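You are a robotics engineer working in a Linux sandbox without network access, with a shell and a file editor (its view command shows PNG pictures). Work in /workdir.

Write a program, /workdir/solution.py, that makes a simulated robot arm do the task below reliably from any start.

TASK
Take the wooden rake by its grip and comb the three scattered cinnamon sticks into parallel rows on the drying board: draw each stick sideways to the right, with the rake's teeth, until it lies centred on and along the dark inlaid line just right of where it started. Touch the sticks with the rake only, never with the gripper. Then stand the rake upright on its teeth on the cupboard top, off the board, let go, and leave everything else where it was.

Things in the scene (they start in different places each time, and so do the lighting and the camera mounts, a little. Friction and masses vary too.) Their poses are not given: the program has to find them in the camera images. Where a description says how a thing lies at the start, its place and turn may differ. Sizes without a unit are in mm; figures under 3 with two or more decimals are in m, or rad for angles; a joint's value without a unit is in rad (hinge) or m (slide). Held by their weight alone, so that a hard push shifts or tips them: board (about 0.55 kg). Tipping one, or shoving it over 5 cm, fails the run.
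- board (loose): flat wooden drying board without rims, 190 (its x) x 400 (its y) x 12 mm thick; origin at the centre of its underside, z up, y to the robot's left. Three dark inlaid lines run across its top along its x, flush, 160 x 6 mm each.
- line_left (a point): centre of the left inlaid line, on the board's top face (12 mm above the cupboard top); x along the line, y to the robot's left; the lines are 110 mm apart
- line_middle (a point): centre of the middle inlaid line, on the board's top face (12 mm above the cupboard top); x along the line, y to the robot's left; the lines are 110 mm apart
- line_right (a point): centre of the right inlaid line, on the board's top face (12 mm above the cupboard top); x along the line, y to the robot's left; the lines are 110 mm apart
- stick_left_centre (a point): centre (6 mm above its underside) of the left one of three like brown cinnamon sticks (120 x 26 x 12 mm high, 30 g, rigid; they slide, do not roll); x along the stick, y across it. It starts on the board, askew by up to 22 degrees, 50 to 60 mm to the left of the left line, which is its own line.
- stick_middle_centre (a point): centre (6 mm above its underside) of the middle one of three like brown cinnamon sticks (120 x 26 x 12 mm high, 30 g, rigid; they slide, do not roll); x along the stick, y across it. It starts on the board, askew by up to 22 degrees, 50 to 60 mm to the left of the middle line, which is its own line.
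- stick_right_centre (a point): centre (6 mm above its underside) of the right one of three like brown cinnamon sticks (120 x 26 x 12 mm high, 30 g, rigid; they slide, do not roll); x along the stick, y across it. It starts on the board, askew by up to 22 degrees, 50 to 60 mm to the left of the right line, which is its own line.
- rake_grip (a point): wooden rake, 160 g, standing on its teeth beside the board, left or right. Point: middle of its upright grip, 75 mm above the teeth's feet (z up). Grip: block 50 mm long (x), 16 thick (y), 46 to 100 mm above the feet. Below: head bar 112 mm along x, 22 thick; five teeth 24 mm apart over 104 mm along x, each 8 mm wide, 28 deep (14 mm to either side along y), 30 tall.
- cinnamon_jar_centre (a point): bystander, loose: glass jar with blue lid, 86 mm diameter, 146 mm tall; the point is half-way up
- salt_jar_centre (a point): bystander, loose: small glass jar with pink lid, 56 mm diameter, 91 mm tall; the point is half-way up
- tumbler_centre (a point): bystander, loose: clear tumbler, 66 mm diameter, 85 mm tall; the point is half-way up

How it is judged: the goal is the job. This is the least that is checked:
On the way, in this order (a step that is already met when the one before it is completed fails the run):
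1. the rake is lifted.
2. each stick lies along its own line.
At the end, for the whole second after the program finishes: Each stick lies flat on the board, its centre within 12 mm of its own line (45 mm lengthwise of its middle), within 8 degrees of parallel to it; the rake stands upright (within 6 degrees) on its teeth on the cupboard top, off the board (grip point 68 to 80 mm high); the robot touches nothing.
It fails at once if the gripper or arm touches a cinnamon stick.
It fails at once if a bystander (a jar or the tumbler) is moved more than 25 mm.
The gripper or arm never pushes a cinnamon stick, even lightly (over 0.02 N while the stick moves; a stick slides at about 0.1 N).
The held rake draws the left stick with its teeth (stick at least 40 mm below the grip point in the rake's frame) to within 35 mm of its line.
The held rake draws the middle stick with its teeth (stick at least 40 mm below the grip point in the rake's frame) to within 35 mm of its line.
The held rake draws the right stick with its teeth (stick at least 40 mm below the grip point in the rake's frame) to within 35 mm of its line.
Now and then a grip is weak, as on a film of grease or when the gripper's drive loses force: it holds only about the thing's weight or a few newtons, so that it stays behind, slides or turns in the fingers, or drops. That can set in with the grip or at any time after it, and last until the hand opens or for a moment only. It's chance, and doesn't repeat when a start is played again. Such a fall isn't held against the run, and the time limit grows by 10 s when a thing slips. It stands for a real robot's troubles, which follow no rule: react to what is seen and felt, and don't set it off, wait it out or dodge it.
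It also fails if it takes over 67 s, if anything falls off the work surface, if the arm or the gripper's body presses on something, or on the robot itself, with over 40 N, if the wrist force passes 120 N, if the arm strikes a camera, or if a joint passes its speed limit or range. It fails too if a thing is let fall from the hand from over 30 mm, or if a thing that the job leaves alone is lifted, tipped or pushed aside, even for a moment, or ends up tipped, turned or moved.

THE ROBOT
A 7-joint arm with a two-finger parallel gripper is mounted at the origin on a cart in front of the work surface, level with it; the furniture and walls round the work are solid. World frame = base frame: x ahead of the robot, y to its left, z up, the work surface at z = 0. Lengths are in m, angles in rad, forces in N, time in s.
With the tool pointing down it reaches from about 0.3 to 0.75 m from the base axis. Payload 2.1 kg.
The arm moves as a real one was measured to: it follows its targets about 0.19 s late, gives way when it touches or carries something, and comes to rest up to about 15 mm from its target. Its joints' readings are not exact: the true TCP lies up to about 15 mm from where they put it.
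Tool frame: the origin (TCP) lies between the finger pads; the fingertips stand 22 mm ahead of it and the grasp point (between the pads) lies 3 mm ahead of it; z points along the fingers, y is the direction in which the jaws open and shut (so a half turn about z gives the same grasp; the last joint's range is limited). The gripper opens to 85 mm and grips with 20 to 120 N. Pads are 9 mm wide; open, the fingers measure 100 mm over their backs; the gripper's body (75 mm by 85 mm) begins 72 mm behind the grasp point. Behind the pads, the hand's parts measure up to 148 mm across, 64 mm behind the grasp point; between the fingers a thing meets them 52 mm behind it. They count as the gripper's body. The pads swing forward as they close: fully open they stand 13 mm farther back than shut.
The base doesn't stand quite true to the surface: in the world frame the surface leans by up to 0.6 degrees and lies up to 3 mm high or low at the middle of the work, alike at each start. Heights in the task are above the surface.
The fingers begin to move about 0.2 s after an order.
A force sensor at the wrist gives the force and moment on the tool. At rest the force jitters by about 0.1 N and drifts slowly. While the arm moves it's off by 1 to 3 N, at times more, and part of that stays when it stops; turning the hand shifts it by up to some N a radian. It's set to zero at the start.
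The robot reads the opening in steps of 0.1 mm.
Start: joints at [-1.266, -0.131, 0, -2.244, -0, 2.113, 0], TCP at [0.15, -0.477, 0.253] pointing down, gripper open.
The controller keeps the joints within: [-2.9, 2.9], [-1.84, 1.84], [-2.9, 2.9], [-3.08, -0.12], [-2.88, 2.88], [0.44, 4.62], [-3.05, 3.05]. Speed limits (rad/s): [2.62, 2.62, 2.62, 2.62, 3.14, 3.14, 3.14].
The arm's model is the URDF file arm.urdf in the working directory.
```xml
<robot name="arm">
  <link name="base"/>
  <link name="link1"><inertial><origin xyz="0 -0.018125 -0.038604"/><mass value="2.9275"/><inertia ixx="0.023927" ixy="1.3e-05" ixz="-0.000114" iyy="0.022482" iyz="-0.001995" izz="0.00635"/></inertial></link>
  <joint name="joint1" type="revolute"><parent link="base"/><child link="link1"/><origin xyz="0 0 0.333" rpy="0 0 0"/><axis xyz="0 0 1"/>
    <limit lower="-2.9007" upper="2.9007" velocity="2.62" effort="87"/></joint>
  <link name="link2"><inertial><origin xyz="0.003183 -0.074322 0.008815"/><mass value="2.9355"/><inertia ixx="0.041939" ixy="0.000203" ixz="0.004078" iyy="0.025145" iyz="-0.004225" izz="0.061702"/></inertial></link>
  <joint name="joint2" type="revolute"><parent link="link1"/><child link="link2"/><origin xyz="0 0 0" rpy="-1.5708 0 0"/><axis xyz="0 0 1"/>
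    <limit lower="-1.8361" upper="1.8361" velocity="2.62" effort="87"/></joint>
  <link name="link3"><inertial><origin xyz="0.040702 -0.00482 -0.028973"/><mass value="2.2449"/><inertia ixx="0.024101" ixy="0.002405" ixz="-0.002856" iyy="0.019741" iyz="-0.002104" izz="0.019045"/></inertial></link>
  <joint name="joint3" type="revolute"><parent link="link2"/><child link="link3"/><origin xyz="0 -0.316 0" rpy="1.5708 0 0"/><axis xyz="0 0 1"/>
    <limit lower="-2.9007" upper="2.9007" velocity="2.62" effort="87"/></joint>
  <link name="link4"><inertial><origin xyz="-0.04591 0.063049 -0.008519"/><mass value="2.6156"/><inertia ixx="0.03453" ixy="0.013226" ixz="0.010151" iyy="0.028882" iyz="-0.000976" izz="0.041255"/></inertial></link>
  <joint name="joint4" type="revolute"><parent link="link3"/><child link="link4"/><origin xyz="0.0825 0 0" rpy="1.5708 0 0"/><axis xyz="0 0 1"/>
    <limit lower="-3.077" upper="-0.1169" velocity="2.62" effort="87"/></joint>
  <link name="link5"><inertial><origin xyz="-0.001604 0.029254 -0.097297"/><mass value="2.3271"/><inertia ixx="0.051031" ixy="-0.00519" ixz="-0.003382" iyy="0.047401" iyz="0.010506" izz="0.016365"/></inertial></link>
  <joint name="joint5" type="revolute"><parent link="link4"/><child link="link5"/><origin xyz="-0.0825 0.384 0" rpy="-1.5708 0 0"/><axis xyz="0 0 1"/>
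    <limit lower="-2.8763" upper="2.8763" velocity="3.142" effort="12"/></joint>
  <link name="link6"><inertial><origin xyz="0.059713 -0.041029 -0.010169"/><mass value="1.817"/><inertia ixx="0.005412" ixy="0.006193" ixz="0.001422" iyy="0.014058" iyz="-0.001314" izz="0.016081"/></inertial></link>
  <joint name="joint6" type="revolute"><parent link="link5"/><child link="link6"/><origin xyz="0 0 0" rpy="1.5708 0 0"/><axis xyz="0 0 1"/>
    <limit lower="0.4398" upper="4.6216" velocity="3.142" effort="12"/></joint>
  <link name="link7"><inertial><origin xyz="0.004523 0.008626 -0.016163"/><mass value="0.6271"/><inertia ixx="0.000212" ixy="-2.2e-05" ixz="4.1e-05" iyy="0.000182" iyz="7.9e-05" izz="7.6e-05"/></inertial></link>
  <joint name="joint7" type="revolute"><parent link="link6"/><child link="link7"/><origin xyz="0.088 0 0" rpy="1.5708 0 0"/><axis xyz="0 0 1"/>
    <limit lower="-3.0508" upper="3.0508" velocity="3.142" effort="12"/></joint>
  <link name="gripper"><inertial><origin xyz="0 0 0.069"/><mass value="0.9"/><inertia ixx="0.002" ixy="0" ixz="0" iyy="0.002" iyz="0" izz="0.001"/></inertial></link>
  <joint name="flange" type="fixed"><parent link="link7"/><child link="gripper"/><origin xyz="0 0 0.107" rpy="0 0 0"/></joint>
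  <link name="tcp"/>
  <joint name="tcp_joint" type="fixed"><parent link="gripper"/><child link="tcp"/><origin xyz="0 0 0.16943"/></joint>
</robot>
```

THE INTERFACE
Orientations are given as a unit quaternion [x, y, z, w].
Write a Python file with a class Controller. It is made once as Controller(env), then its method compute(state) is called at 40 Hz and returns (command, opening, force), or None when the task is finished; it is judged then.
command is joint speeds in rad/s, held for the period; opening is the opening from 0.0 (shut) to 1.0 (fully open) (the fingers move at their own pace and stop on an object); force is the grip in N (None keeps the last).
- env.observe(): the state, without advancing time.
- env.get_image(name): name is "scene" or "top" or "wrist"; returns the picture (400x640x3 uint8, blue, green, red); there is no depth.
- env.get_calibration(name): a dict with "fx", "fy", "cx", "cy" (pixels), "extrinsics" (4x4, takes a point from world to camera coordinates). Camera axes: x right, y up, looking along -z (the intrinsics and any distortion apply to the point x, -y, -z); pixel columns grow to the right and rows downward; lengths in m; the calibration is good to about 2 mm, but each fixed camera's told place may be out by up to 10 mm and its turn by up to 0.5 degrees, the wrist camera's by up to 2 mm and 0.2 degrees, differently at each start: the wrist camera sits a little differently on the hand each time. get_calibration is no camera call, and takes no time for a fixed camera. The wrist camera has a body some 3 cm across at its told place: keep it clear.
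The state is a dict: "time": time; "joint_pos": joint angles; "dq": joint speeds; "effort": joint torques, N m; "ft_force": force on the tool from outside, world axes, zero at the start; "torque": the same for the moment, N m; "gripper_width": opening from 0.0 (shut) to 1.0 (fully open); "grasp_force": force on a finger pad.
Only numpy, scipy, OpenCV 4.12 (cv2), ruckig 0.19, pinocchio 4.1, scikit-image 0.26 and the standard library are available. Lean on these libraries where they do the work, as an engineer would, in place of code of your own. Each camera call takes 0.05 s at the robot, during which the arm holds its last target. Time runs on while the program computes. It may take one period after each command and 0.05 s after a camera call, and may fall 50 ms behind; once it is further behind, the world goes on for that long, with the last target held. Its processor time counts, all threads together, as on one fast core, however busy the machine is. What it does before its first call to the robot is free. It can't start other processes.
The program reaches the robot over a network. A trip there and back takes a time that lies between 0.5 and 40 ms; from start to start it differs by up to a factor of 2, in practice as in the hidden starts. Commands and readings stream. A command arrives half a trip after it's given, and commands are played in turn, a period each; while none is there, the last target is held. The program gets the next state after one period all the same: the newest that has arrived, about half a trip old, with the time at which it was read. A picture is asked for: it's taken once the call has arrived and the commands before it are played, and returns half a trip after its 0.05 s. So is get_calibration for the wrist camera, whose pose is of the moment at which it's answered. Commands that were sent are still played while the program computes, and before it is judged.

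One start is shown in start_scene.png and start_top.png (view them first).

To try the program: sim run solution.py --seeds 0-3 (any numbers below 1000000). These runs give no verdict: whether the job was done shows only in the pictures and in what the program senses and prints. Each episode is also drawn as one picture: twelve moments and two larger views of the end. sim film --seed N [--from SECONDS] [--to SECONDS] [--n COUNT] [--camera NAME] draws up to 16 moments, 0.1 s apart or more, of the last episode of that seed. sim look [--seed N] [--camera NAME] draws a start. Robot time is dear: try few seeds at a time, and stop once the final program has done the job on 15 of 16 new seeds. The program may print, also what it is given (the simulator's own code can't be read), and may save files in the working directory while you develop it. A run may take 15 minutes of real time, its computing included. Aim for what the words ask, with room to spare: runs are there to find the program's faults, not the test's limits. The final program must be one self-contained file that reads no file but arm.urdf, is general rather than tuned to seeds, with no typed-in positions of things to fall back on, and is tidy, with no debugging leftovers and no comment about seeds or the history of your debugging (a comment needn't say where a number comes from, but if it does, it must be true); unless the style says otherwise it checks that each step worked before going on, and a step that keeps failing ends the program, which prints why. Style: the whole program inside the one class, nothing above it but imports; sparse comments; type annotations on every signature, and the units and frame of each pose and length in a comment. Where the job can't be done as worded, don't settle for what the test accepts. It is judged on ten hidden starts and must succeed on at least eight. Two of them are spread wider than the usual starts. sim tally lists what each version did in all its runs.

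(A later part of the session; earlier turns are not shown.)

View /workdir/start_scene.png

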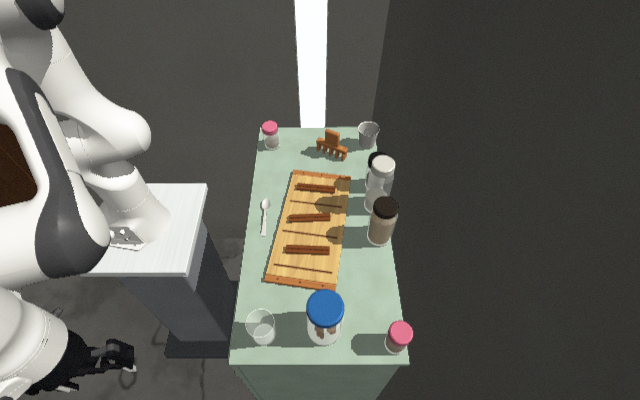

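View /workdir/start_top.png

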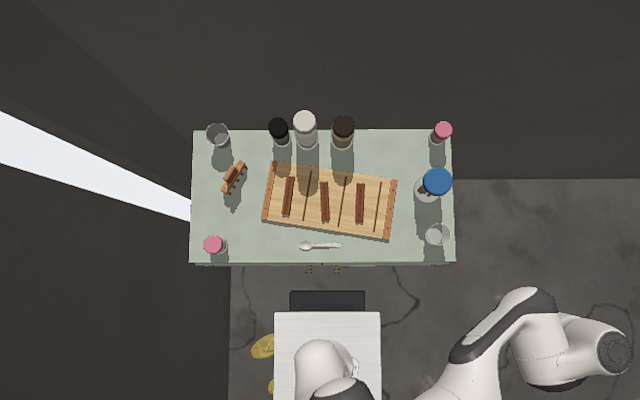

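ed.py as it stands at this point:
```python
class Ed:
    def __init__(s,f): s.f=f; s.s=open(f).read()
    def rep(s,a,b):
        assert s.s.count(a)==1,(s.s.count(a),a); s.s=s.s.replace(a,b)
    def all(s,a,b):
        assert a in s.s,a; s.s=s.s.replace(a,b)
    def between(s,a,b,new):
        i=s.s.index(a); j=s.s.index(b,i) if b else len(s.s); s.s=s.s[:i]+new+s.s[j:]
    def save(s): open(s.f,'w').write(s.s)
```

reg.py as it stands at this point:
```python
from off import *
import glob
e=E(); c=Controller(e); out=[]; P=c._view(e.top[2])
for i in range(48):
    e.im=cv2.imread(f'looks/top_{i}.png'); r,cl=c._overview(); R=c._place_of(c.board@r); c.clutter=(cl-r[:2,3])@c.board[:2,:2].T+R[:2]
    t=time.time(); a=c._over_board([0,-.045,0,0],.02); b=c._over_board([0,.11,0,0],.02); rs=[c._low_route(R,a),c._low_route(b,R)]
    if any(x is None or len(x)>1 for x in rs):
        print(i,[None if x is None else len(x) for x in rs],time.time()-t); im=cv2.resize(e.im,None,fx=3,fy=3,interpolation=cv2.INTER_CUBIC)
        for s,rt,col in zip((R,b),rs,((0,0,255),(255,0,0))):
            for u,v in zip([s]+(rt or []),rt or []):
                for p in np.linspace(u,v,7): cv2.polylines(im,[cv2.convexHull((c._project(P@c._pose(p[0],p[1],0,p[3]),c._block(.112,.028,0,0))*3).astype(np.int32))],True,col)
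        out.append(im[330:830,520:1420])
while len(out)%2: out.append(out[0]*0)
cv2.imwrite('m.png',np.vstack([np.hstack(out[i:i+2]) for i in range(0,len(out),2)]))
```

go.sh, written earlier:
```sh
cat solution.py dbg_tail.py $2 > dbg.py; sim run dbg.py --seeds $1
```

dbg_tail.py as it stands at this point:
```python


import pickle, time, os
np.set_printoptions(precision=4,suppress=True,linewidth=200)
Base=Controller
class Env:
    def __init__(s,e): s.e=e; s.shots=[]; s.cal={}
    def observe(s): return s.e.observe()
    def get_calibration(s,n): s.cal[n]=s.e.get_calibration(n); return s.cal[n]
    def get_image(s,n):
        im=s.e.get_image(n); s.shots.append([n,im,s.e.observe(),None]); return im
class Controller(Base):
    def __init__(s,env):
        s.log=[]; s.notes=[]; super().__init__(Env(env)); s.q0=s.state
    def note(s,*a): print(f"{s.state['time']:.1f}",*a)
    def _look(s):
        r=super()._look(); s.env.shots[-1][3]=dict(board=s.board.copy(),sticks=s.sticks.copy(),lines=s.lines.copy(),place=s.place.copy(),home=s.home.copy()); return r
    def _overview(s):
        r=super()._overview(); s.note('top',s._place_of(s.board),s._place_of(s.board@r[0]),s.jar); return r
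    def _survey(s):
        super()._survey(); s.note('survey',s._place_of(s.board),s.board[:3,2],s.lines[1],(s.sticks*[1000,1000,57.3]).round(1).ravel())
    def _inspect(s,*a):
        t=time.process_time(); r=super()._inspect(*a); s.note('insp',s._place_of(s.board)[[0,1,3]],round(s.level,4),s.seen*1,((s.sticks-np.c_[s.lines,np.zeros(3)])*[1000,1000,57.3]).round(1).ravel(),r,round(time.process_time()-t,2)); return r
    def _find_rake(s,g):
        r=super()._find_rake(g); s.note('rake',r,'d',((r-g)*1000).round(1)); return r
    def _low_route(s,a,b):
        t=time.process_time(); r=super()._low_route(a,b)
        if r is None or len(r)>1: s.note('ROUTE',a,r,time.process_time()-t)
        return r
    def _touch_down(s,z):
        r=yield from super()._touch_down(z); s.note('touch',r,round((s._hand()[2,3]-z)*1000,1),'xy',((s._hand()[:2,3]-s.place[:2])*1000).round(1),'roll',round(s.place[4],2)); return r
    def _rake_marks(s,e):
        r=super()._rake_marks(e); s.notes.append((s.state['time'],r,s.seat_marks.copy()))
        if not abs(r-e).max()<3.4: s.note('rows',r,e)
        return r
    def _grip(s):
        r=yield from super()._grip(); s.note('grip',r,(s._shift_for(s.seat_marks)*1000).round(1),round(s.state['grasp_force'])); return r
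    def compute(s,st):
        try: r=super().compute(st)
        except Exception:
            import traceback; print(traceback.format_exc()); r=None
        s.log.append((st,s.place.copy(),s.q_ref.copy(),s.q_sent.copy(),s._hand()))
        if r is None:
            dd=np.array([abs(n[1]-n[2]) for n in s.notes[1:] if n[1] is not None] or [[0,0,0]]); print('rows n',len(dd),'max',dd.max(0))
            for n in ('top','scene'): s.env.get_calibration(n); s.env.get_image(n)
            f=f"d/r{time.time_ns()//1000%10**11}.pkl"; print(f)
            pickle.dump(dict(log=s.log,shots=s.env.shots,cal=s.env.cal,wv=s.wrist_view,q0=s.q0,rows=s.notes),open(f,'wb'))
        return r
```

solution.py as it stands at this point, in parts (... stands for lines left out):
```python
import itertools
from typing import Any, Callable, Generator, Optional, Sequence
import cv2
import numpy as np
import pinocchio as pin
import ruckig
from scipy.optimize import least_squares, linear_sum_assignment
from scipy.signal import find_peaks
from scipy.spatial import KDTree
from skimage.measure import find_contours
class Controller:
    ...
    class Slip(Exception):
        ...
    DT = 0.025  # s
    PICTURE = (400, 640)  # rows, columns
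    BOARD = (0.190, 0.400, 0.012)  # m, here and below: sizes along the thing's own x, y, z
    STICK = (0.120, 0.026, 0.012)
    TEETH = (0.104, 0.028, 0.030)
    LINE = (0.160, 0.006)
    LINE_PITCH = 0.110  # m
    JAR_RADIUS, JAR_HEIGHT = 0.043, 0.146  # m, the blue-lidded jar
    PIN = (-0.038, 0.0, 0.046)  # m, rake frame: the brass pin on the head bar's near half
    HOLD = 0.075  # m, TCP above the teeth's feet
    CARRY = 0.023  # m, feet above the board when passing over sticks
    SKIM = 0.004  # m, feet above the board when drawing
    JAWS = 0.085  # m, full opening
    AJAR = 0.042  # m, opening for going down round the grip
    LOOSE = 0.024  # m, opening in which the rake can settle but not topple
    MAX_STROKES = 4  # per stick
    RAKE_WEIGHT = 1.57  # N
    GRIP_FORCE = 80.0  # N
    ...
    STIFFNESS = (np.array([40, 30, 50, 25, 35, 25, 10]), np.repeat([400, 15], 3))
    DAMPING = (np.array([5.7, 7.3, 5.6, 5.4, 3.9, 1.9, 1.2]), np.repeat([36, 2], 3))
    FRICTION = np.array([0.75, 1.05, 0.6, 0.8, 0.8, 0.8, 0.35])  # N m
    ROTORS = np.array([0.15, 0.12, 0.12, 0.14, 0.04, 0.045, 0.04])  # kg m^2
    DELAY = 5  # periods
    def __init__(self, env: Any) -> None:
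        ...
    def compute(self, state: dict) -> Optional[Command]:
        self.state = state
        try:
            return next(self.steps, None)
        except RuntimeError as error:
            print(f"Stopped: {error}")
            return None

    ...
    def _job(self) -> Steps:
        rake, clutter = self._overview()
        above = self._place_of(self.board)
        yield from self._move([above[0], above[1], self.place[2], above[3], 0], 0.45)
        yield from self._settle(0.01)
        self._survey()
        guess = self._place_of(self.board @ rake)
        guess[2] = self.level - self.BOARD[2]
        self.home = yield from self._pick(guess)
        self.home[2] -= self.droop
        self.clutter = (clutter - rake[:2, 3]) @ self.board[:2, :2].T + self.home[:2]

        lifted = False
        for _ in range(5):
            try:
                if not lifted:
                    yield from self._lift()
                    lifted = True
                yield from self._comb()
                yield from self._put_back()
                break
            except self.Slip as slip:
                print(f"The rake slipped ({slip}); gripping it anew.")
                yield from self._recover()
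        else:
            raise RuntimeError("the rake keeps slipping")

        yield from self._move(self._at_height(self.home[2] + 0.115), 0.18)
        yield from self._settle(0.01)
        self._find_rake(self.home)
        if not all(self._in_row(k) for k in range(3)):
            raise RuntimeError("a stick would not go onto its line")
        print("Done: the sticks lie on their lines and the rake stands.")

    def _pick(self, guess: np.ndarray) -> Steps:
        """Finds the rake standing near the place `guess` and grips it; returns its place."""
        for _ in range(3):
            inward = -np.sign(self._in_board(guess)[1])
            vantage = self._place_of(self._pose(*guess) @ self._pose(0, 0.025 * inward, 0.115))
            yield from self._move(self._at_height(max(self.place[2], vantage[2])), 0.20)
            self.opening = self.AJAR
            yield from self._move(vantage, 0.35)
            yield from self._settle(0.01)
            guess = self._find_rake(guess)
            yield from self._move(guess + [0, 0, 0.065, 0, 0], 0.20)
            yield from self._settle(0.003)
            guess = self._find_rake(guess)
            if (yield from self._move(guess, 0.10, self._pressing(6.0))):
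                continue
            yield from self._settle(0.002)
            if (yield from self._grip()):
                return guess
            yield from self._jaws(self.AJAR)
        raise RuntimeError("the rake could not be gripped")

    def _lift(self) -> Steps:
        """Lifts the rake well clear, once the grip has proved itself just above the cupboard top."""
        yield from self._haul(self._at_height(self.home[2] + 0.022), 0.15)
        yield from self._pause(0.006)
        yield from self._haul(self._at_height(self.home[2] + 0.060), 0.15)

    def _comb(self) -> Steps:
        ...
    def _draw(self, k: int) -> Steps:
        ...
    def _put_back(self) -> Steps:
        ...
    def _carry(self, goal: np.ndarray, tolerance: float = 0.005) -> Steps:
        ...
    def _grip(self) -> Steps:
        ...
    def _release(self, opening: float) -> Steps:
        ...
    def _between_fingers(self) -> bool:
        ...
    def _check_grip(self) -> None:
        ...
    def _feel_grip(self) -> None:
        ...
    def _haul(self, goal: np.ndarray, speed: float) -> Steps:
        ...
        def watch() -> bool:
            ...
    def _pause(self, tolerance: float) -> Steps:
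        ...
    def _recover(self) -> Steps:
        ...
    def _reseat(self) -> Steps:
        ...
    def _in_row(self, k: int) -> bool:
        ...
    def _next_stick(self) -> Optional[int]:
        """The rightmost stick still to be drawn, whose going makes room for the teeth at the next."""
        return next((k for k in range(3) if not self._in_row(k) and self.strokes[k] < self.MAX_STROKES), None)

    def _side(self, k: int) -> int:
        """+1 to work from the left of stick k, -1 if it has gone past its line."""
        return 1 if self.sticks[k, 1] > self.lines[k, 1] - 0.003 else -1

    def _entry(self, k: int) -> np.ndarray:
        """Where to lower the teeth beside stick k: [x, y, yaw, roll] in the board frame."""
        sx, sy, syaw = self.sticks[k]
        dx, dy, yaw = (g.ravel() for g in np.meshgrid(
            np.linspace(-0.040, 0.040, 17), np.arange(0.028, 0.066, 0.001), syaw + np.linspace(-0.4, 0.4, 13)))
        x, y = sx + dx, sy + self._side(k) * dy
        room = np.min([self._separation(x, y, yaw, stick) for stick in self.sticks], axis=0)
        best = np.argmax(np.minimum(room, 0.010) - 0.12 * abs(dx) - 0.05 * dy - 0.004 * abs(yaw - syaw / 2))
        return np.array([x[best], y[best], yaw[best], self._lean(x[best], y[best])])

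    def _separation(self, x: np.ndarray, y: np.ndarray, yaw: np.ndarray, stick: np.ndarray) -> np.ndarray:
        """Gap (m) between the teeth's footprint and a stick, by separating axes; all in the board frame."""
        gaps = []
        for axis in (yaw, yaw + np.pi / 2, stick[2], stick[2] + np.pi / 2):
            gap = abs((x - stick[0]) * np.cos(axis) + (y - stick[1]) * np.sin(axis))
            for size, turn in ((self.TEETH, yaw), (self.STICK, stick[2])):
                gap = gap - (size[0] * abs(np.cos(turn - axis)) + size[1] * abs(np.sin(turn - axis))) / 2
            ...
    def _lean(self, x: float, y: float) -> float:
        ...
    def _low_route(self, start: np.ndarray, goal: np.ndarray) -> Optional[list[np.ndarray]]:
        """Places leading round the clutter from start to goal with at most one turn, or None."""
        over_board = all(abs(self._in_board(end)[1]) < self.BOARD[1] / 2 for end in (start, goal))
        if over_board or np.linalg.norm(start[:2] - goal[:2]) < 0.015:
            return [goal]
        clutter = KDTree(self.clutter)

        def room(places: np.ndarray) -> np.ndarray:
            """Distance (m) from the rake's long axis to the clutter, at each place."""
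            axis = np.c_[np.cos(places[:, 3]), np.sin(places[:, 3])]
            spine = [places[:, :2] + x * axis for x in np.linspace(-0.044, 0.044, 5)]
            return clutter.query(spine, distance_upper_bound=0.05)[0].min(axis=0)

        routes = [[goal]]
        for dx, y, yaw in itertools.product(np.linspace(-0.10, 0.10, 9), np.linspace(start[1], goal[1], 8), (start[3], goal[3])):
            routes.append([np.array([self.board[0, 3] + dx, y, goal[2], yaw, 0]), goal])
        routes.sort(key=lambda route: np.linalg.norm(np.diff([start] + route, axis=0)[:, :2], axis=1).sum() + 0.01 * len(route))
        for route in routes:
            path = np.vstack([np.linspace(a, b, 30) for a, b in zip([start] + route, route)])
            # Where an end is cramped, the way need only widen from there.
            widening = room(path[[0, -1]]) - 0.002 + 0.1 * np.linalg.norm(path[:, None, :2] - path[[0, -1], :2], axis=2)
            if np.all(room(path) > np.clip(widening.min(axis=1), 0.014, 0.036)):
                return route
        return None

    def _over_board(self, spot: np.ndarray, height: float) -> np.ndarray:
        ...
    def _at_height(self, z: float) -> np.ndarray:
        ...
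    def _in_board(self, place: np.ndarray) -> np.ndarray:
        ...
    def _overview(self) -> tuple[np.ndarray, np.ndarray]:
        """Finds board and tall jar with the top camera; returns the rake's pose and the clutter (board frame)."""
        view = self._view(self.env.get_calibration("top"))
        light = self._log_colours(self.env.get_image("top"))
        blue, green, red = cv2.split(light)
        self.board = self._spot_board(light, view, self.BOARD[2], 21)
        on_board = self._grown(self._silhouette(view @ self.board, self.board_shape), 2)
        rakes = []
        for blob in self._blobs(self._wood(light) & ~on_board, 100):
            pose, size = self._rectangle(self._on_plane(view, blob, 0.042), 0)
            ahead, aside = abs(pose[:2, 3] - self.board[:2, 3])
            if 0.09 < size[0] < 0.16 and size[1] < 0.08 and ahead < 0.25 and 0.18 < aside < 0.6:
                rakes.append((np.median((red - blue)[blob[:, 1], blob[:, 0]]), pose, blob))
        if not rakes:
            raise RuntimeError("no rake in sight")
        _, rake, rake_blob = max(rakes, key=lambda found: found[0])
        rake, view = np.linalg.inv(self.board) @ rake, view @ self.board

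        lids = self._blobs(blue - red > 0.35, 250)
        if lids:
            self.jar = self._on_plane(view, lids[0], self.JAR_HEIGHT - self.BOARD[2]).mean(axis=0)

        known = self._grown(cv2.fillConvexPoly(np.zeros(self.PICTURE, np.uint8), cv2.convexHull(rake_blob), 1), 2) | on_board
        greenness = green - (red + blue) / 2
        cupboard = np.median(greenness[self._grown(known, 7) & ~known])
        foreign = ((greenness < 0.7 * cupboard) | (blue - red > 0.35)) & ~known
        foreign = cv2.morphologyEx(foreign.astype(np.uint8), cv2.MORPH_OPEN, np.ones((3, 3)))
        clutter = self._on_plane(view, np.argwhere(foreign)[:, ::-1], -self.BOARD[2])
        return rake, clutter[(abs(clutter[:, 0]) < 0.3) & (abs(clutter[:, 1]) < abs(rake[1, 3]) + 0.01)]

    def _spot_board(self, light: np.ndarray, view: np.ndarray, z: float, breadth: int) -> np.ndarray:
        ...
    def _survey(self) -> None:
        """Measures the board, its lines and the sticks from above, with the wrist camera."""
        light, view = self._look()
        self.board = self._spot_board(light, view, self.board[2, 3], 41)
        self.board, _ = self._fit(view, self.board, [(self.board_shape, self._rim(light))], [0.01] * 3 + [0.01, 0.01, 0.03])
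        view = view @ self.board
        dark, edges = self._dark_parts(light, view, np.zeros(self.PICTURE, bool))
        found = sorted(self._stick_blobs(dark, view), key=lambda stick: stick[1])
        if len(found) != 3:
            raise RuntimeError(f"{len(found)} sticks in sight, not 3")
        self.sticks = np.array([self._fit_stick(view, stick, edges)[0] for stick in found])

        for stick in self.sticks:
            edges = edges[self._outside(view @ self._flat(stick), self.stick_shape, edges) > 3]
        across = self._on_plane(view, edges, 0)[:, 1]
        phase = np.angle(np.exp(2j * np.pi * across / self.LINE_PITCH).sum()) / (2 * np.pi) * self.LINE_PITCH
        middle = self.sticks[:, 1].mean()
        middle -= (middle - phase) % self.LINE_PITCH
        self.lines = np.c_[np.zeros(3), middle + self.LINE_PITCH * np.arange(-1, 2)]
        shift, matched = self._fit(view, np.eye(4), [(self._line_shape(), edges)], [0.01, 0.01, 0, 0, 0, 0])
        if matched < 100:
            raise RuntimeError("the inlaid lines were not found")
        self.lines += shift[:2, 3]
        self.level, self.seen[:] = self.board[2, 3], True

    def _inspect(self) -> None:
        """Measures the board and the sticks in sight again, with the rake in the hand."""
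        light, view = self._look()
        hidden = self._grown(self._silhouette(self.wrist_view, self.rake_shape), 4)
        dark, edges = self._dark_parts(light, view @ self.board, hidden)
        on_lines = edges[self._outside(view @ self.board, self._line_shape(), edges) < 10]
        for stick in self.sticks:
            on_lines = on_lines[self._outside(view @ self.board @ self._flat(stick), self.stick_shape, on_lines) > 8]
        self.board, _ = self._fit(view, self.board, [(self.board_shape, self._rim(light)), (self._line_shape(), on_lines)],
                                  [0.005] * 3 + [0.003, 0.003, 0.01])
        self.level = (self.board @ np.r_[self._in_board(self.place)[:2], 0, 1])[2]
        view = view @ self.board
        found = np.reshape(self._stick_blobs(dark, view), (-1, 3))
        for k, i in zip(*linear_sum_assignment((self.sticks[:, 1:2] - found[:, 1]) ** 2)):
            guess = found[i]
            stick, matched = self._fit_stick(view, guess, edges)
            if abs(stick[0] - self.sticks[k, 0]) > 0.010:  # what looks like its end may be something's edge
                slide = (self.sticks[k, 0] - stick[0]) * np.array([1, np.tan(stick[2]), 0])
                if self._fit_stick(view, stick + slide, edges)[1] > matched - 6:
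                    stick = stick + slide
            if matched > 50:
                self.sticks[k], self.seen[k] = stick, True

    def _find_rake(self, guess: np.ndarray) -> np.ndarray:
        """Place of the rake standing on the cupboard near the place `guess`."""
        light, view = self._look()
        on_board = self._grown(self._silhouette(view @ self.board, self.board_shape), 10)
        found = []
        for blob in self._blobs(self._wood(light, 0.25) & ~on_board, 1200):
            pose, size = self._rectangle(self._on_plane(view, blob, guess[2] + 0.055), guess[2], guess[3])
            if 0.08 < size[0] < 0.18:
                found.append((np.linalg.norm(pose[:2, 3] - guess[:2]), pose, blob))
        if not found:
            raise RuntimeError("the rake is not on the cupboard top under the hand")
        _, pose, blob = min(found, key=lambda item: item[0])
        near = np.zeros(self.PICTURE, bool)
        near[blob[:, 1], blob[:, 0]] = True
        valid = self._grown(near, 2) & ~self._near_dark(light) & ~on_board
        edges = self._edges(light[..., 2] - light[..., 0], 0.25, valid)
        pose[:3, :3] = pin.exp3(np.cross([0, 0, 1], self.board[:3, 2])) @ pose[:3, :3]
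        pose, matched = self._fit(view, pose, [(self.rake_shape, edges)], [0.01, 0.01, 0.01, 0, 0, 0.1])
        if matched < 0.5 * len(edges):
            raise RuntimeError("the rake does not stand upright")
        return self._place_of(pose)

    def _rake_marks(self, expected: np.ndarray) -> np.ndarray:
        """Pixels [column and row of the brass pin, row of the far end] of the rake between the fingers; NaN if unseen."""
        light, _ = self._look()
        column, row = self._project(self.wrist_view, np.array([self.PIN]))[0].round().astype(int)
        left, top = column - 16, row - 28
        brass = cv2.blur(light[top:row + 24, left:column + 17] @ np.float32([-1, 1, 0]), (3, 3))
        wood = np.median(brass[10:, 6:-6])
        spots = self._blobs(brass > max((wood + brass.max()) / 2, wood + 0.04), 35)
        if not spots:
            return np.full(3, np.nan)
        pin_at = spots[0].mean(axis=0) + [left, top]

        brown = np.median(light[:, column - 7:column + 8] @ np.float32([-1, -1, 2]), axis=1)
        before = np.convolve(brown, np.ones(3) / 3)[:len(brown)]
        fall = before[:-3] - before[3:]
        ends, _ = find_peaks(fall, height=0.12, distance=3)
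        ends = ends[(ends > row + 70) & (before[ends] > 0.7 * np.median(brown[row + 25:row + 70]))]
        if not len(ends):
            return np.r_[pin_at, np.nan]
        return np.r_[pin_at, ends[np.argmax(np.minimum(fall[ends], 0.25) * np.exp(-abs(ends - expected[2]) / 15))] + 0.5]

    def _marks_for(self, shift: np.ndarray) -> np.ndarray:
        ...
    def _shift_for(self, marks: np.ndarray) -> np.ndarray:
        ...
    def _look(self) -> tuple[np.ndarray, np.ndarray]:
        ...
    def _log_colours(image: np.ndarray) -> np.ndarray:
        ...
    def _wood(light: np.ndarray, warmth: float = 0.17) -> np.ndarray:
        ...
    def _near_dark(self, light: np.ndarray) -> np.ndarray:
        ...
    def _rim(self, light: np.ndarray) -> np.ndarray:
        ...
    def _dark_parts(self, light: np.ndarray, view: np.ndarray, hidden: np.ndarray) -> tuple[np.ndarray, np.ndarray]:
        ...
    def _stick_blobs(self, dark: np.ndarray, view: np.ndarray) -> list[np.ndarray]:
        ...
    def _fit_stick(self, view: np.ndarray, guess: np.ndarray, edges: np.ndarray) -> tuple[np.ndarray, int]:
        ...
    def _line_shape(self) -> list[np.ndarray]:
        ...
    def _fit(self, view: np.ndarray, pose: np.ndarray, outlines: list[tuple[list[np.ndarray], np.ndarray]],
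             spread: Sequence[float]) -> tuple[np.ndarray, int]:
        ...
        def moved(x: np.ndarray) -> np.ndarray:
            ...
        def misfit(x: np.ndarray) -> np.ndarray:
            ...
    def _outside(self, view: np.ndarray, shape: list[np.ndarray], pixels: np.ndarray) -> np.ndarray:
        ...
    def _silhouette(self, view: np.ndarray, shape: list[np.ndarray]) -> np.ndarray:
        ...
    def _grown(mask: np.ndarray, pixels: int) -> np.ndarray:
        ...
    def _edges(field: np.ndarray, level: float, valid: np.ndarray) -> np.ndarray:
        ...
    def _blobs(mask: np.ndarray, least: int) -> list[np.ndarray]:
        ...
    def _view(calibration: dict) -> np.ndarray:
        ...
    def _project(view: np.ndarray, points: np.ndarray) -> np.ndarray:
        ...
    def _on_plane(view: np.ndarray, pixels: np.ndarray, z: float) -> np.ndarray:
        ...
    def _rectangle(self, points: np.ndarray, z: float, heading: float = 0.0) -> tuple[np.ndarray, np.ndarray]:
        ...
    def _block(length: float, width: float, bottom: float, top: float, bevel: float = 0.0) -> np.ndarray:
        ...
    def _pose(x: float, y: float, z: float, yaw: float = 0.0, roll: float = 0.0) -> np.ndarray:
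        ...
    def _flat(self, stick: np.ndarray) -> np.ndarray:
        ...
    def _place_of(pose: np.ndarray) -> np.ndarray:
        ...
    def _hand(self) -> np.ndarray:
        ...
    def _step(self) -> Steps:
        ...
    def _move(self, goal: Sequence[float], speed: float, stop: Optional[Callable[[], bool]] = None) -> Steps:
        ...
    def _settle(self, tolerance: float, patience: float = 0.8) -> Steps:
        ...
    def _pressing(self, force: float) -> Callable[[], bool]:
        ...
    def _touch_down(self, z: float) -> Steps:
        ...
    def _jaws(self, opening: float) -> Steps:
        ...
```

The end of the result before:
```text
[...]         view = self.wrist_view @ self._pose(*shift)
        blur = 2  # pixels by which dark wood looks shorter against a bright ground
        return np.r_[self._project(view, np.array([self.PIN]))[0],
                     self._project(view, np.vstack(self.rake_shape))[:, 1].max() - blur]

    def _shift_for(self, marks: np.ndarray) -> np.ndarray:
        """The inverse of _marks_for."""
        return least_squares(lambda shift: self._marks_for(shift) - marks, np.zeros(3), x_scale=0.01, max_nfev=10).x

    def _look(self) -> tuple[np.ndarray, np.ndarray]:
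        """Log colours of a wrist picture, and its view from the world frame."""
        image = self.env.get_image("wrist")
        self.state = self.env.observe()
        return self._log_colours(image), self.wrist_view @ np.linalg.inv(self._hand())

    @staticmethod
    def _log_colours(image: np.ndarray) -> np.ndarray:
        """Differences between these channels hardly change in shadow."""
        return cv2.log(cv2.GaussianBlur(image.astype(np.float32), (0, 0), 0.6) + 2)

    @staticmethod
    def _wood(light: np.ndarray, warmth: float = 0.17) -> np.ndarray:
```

```bash
cd /workdir; python - <<'E'
from ed import Ed
e=Ed('solution.py')
e.between("        above = self._place_of(self.board)","        guess = self._place_of(self.board @ rake)","        yield from self._study_board()\n")
e.rep("        self._find_rake(self.home)\n",'''        if self._find_rake(self.home) is None:
            raise RuntimeError("the rake is not standing where it was put down")
''')
e.between("    def _pick(self","    def _lift(self",'''    def _study_board(self) -> Steps:
        """Surveys the board from above, from other viewpoints if glare or shadow spoils the first."""
        above = self._place_of(self.board)
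        above[2] = self.place[2]
        for ahead, aside in ((0.0, 0.0), (-0.02, 0.05), (0.01, -0.05)):  # m, world
            yield from self._move(above + [ahead, aside, 0, 0, 0], 0.45)
            yield from self._settle(0.01)
            try:
                return self._survey()
            except RuntimeError as error:
                print(f"Survey failed: {error}")
        raise RuntimeError("the board could not be surveyed")

    def _pick(self, guess: np.ndarray) -> Steps:
        """Finds the rake standing near the place `guess` and grips it; returns its place."""
        for aside in (0.025, 0.0, 0.05):  # m, towards the board
            inward = -np.sign(self._in_board(guess)[1])
            vantage = self._place_of(self._pose(*guess) @ self._pose(0, aside * inward, 0.115))
            yield from self._move(self._at_height(max(self.place[2], vantage[2])), 0.20)
            self.opening = self.AJAR
            yield from self._move(vantage, 0.35)
            yield from self._settle(0.01)
            if (rough := self._find_rake(guess)) is None:
                continue
            yield from self._move(rough + [0, 0, 0.065, 0, 0], 0.20)
            yield from self._settle(0.003)
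            guess = rough if (close := self._find_rake(rough)) is None else close
            if (yield from self._move(guess, 0.10, self._pressing(6.0))):
                continue
            yield from self._settle(0.002)
            if (yield from self._grip()):
                return guess
            yield from self._jaws(self.AJAR)
        raise RuntimeError("the rake was not found standing, or could not be gripped")

''')
e.rep('''-> np.ndarray:
        """Place of the rake standing on the cupboard near the place `guess`."""''','''-> Optional[np.ndarray]:
        """Place of the rake, if it stands upright on the cupboard top near the place `guess`."""''')
e.rep('''            raise RuntimeError("the rake is not on the cupboard top under the hand")''','''            return None''')
e.between("        if matched < 0.5 * len(edges):","    def _rake_marks","        return self._place_of(pose) if matched > max(60, 0.6 * len(edges)) else None\n\n")
e.between("        routes = [[goal]]","            if np.all(room(path)",'''        xs, ys = self.board[0, 3] + np.linspace(-0.10, 0.10, 9), np.linspace(start[1], goal[1], 8)
        turns = [np.array([x, y, goal[2], yaw, 0]) for x, y, yaw in itertools.product(xs, ys, (start[3], goal[3]))]
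        turns.sort(key=lambda turn: np.linalg.norm((turn - start)[:2]) + np.linalg.norm((turn - goal)[:2]))
        ends = np.array([start, goal])
        for route in [[goal]] + [[turn, goal] for turn in turns]:
            path = np.vstack([np.linspace(a, b, 30) for a, b in zip([start] + route, route)])
            # Where an end is cramped, the way need only widen from there.
            widening = room(ends) - 0.002 + 0.1 * np.linalg.norm(path[:, None, :2] - ends[:, :2], axis=2)
''')
e.rep("        known = self._grown(cv2.fillConvexPoly(np.zeros(self.PICTURE, np.uint8), cv2.convexHull(rake_blob), 1), 2) | on_board","        on_rake = cv2.fillConvexPoly(np.zeros(self.PICTURE, np.uint8), cv2.convexHull(rake_blob), 1)\n        known = self._grown(on_rake, 2) | on_board")
e.rep("self._rim(light))], [0.01] * 3 + [0.01, 0.01, 0.03])","self._rim(light))], [0.01] * 5 + [0.03])")
e.between("        self.board, _ = self._fit(view, self.board, [(self.board_shape, self._rim(light)), (","        self.level = (self.board @",'''        outlines = [(self.board_shape, self._rim(light)), (self._line_shape(), on_lines)]
        self.board, _ = self._fit(view, self.board, outlines, [0.005] * 3 + [0.003, 0.003, 0.01])
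''')
e.rep('"""Pixels [column and row of the brass pin, row of the far end] of the rake between the fingers; NaN if unseen."""','"""Pixels [column and row of the brass pin, row of the far end] of the rake in the hand; NaN if unseen."""')
e.rep("        return np.r_[pin_at, ends[np.argmax(np.minimum(fall[ends], 0.25) * np.exp(-abs(ends - expected[2]) / 15))] + 0.5]","        merit = np.minimum(fall[ends], 0.25) * np.exp(-abs(ends - expected[2]) / 15)\n        return np.r_[pin_at, ends[np.argmax(merit)] + 0.5]")
e.save()
e=Ed('dbg_tail.py'); e.rep("s.note('rake',r,'d',((r-g)*1000).round(1))","(r is None and s.note('NO RAKE'))"); e.save()
E
awk 'length>120' solution.py; python reg.py; sh go.sh 44,16,27 | grep -v " top \|drawn" | cut -c1-170
(cat inj.py; echo "TRIG=lambda s,y,z: s.strokes[1]==1 and y<.02 and z<.012; DUR=None; HIDE=True") > t.py; sh go.sh 30 t.py | grep -v " top \|drawn" | cut -c1-170
```

```text
0 [2, 1] 0.1395435333251953
8 [1, 2] 0.09769439697265625
9 [2, 2] 0.48779773712158203
16 [2, 2] 0.3042876720428467
25 [2, 2] 0.6539578437805176
40 [2, 2] 0.5481138229370117
41 [1, 2] 0.04121804237365723
47 [1, 2] 0.09528470039367676
seed 44: ran (41.65 s, 0.33 s of it while the program computed)
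  peaks (forces smoothed over 0.04 s; joint_speed as a share of its limit): {'wrist_N': 3.97, 'joint_speed': 0.38}
  printed:
    2.1 survey [ 0.5259 -0.0785  0.0175  0.1846  0.    ] [-0.0136  0.0191  0.9997] [ 0.0005 -0.04  ] [ 13.5 -90.7 -20.9   6.   16.4  -3.9  -9.4 129.2  -7.2]
    6.2 rows [313.6554 184.1419 332.5   ] [317.1907 180.8027 327.1004]
    6.2 grip True [1.5 0.  1.9] 79
    The rake slipped (the grip went weak); gripping it anew.
    7.0 rows [315.6554 184.1419 331.5   ] [313.7128 180.8009 327.0991]
    7.5 rows [313.7483 184.1126 331.5   ] [313.7128 180.8009 327.0991]
    7.5 grip True [ 1.8 -0.   1. ] 78
    12.8 insp [ 0.524  -0.0713  0.1911] 0.0185 [1 1 1] [ 12.8  59.5 -20.9   4.6  56.   -3.9 -11.3  58.8  -7.2] None 0.28
    14.6 touch True -0.3 xy [ 0.6 -1. ] roll 0.0
    17.6 insp [ 0.5231 -0.0722  0.1906] 0.0183 [1 1 1] [ 11.3  -0.3   0.    4.3  56.2  -3.9 -11.3  58.8  -7.2] None 0.24
    19.8 insp [ 0.5255 -0.0699  0.1919] 0.0182 [1 1 1] [ 11.5  -0.5   0.    5.   56.7  -3.9 -11.   58.8  -7.1] None 0.31
    22.0 touch True 0.5 xy [-0.  -0.5] roll 0.0
    24.8 insp [ 0.5247 -0.0704  0.1917] 0.0181 [1 1 1] [ 11.5  -0.5   0.1   3.   -0.3  -0.  -11.1  58.8  -7.2] None 0.28
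    27.0 insp [ 0.527  -0.0675  0.1915] 0.0193 [1 1 1] [ 11.5  -0.5   0.1   3.   -0.3  -0.  -10.4  59.2  -7.1] None 0.22
    29.2 touch True -0.8 xy [ 0.4 -0.6] roll 0.0
    32.0 insp [ 0.5266 -0.0687  0.1914] 0.0184 [1 1 1] [11.5 -0.5  0.1  2.9 -0.3  0.1 -1.8  0.4 -0. ] None 0.22
    38.0 touch True -0.5 xy [0.5 0.2] roll 0.0
    Done: the sticks lie on their lines and the rake stands.
    rows n 46 max [2.     0.2325 1.    ]
    d/r22662068713.pkl
seed 16: ran (43.64 s, 0.31 s of it while the program computed)
  peaks (forces smoothed over 0.04 s; joint_speed as a share of its limit): {'wrist_N': 4.55, 'joint_speed': 0.52}
  printed:
    2.2 survey [ 0.5223  0.0667  0.0177 -0.0647  0.    ] [-0.0145  0.0156  0.9998] [ 0.0007 -0.0401] [-10.2 -93.6  21.1 -12.5  18.3   8.4   4.4 120.7  15.3]
    6.5 rows [315.8425 184.5548 331.5   ] [317.2178 180.7972 327.0856]
    6.5 grip True [ 2.1 -0.   0.5] 78
    8.2 ROUTE [ 0.4545 -0.3039  0.0402 -0.1022  0.    ] [array([ 0.4973, -0.2575,  0.0402, -0.1022,  0.    ]), array([0.5091, 0.0209, 0.0402, 0.1698, 0.    ])] 0.08117872
    13.4 insp [ 0.5196  0.0735 -0.057 ] 0.0183 [1 1 1] [-11.3  56.7  21.1 -13.6  57.9   8.4   3.5  50.2  15.2] None 0.27
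    15.2 touch True -1.1 xy [ 1.  -0.2] roll 0.0
    18.2 insp [ 0.5191  0.0719 -0.0571] 0.0182 [1 1 1] [ -7.7   0.8  -0.1 -14.6  58.    8.5   3.6  50.5  15.3] None 0.28
    20.4 insp [ 0.5209  0.0743 -0.0574] 0.0182 [1 1 1] [ -7.5   0.4  -0.1 -14.6  58.2   8.5   3.   50.2  15.4] None 0.27
    22.4 touch True 0.9 xy [ 0.4 -0.4] roll 0.0
    23.0 rows [315.6467 184.5333      nan] [315.8425 184.5548 331.5   ]
    25.4 insp [ 0.5204  0.0736 -0.0578] 0.0182 [1 1 1] [-7.8  0.4 -0.  -8.1  0.2 -0.2  3.3 50.3 15.3] None 0.21
    27.6 insp [ 0.5213  0.0751 -0.0585] 0.0194 [1 1 1] [-7.8  0.4 -0.  -8.3  0.4 -0.2  2.5 50.2 15.4] None 0.23
    29.8 touch True -0.9 xy [ 1.2 -0.1] roll 0.07
    32.6 insp [ 0.5211  0.0739 -0.0588] 0.0185 [1 1 1] [-7.8  0.4 -0.  -8.5  0.3 -0.2 -0.5  0.1 -0.1] None 0.27
    32.6 ROUTE [ 0.5285  0.1877  0.0399 -0.0585  0.0698] [array([ 0.4961, -0.2337,  0.0399, -0.0585,  0.    ]), array([ 0.4545, -0.3039,  0.0399, -0.1022,  0.    ])] 0.07
    40.0 touch True 0.9 xy [1.2 0.3] roll -0.0
    Done: the sticks lie on their lines and the rake stands.
    rows n 51 max [0.3965 0.1393    nan]
    d/r22615792010.pkl
seed 27: ran (40.73 s, 0.46 s of it while the program computed)
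  peaks (forces smoothed over 0.04 s; joint_speed as a share of its limit): {'wrist_N': 4.19, 'joint_speed': 0.51}
  printed:
    2.2 survey [ 0.5158  0.04    0.0158 -0.0729  0.    ] [-0.0128  0.0163  0.9998] [ 0.0004 -0.0401] [ 11.2 -91.   -6.4  -6.2  19.6 -13.9  12.8 128.5 -13.2]
    6.4 grip True [-0.5 -0.  -1.3] 78
    13.4 insp [ 0.5137  0.0439 -0.0666] 0.0166 [1 1 1] [ 10.3  59.3  -6.3  -6.8  59.5 -14.   12.2  58.1 -13.2] None 0.31
    15.2 touch True -1.8 xy [0.4 0.7] roll 0.0
    18.1 insp [ 0.5128  0.0437 -0.0657] 0.0165 [1 1 1] [  3.9   0.5   0.   -7.1  59.5 -13.8  12.2  58.1 -13.2] None 0.23
    20.5 insp [ 0.515   0.0464 -0.065 ] 0.0165 [1 1 1] [  4.2   0.1   0.1  -6.6  59.9 -13.9  12.1  58.3 -13.2] None 0.3
    22.2 touch True 0.0 xy [ 0.6 -0.8] roll 0.0
    22.7 rows [318.2342 179.5633      nan] [318.129  179.5226 324.5   ]
    25.1 insp [ 0.5144  0.0454 -0.0657] 0.0164 [1 1 1] [  4.1   0.2   0.1   1.1   1.3   0.1  12.2  58.1 -13.2] None 0.35
    27.6 insp [ 0.5162  0.0476 -0.0669] 0.0186 [1 1 1] [  4.1   0.2   0.1   1.1   1.4   0.1  12.1  58.1 -13.2] None 0.25
    29.9 touch True -1.4 xy [ 1.1 -0. ] roll 0.0
    32.8 insp [ 0.5157  0.0464 -0.0665] 0.0171 [1 1 1] [4.1 0.2 0.1 1.  1.4 0.1 9.2 1.6 0. ] None 0.26
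    37.1 touch True 3.6 xy [-0.6 -0.8] roll 0.0
    Done: the sticks lie on their lines and the rake stands.
    rows n 46 max [0.2169 0.0825    nan]
    d/r22577279152.pkl
3 run
seed 30: ran (46.27 s, 0.28 s of it while the program computed)
  peaks (forces smoothed over 0.04 s; joint_speed as a share of its limit): {'wrist_N': 4.3, 'joint_speed': 0.52}
  printed:
    2.1 survey [0.521  0.0198 0.0166 0.0347 0.    ] [-0.0133  0.0193  0.9997] [ 0.0005 -0.0399] [ 12.3 -96.1  11.6  -2.5  16.2   6.2   8.8 129.2 -17.2]
    6.2 rows [315.8562 187.7945 337.5   ] [317.214  180.8272 327.1363]
    6.2 grip True [ 3.4 -0.   3.1] 78
    11.7 insp [0.5193 0.0264 0.0409] 0.0164 [1 1 1] [ 11.3  53.9  11.6  -3.9  55.9   6.2   7.7  58.9 -17.1] None 0.28
    13.5 touch True 0.2 xy [ 0.6 -0.2] roll 0.0
    16.3 insp [0.5186 0.0253 0.0407] 0.016 [1 1 1] [  3.6   0.1   0.   -3.8  55.8   6.2   7.7  58.9 -17.1] None 0.17
    18.4 insp [0.5208 0.0278 0.0415] 0.0165 [1 1 1] [  3.6  -0.1  -0.   -3.8  56.    6.2   7.3  59.2 -17.1] None 0.23
    20.6 touch True 0.6 xy [ 0.8 -0.6] roll 0.0
    21.8 INJECT 0.019165764386842987 0.001633004029668421
    23.3 rows [312.955  178.6126 304.5   ] [315.8562 187.7945 337.5   ]
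    The rake slipped (it moved in the fingers); gripping it anew.
    24.9 rows [312.3475 179.5847 308.5   ] [315.9146 180.8266 327.1358]
    26.2 grip True [ 0.5 -0.  -0.3] 78
    27.6 insp [0.5204 0.0271 0.0413] 0.0164 [1 1 1] [  3.5  -0.2   0.1  -1.6   2.   -0.2   7.7  59.1 -17.1] None 0.25
    30.3 insp [0.522  0.0301 0.0393] 0.0196 [1 1 1] [  3.5  -0.2   0.1  -1.6   2.1  -0.2   7.5  58.6 -17.1] None 0.27
    32.3 touch True -3.4 xy [ 0.5 -0.5] roll 0.0
    33.7 grip True [ 0.5  0.  -0.3] 78
    36.7 insp [0.5215 0.0289 0.0405] 0.0178 [1 1 1] [ 3.5 -0.2  0.1 -1.8  2.1 -0.1  6.9  0.9  0.1] None 0.24
    42.7 touch True 0.5 xy [1.  0.3] roll 0.0
    Done: the sticks lie on their lines and the rake stands.
    rows n 56 max [ 3.5087  9.1819 33.    ]
    d/r23016305227.pkl
1 run
```

```bash
cd /workdir; python - <<'E'
from ed import Ed
e=Ed('solution.py')
e.rep("        ends = np.array([start, goal])\n","        ends = np.array([start, goal])\n        room_at_ends = room(ends)\n")
e.rep("widening = room(ends) -","widening = room_at_ends -")
e.save()
E
awk 'length>120' solution.py; sim run solution.py --seeds 2000-2007
```

```text
seed 2000: ran (5.43 s)
  peaks (forces smoothed over 0.04 s; joint_speed as a share of its limit): {'wrist_N': 1.58, 'joint_speed': 0.52}
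  printed:
    Survey failed: 2 sticks in sight, not 3
    Survey failed: 2 sticks in sight, not 3
    Survey failed: 2 sticks in sight, not 3
    Stopped: the board could not be surveyed
seed 2001: ran (41.56 s, 0.1 s of it while the program computed)
  peaks (forces smoothed over 0.04 s; joint_speed as a share of its limit): {'wrist_N': 4.23, 'joint_speed': 0.42}
  printed:
    Done: the sticks lie on their lines and the rake stands.
seed 2002: ran (42.93 s, 0.1 s of it while the program computed)
  peaks (forces smoothed over 0.04 s; joint_speed as a share of its limit): {'wrist_N': 4.01, 'joint_speed': 0.52}
  printed:
    Done: the sticks lie on their lines and the rake stands.
seed 2003: ran (39.39 s, 0.37 s of it while the program computed)
  peaks (forces smoothed over 0.04 s; joint_speed as a share of its limit): {'wrist_N': 4.06, 'joint_speed': 0.49}
  printed:
    Done: the sticks lie on their lines and the rake stands.
seed 2004: ran (38.9 s, 0.11 s of it while the program computed)
  peaks (forces smoothed over 0.04 s; joint_speed as a share of its limit): {'wrist_N': 3.5, 'joint_speed': 0.51}
  printed:
    Done: the sticks lie on their lines and the rake stands.
seed 2005: ran (39.54 s, 0.11 s of it while the program computed)
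  peaks (forces smoothed over 0.04 s; joint_speed as a share of its limit): {'wrist_N': 4.64, 'joint_speed': 0.49}
  printed:
    Done: the sticks lie on their lines and the rake stands.
seed 2006: ran (40.03 s, 0.26 s of it while the program computed)
  peaks (forces smoothed over 0.04 s; joint_speed as a share of its limit): {'wrist_N': 3.84, 'joint_speed': 0.52}
  printed:
    Done: the sticks lie on their lines and the rake stands.
seed 2007: ran (40.93 s, 0.29 s of it while the program computed)
  peaks (forces smoothed over 0.04 s; joint_speed as a share of its limit): {'wrist_N': 4.57, 'joint_speed': 0.52}
  printed:
    Done: the sticks lie on their lines and the rake stands.
seed 2000 drawn, picture: /workdir/pics/film_36_2000.png
seed 2001 drawn, picture: /workdir/pics/film_36_2001.png
seed 2002 drawn, picture: /workdir/pics/film_36_2002.png
seed 2003 drawn, picture: /workdir/pics/film_36_2003.png
seed 2004 drawn, picture: /workdir/pics/film_36_2004.png
seed 2005 drawn, picture: /workdir/pics/film_36_2005.png
seed 2006 drawn, picture: /workdir/pics/film_36_2006.png
seed 2007 drawn, picture: /workdir/pics/film_36_2007.png
8 run
```

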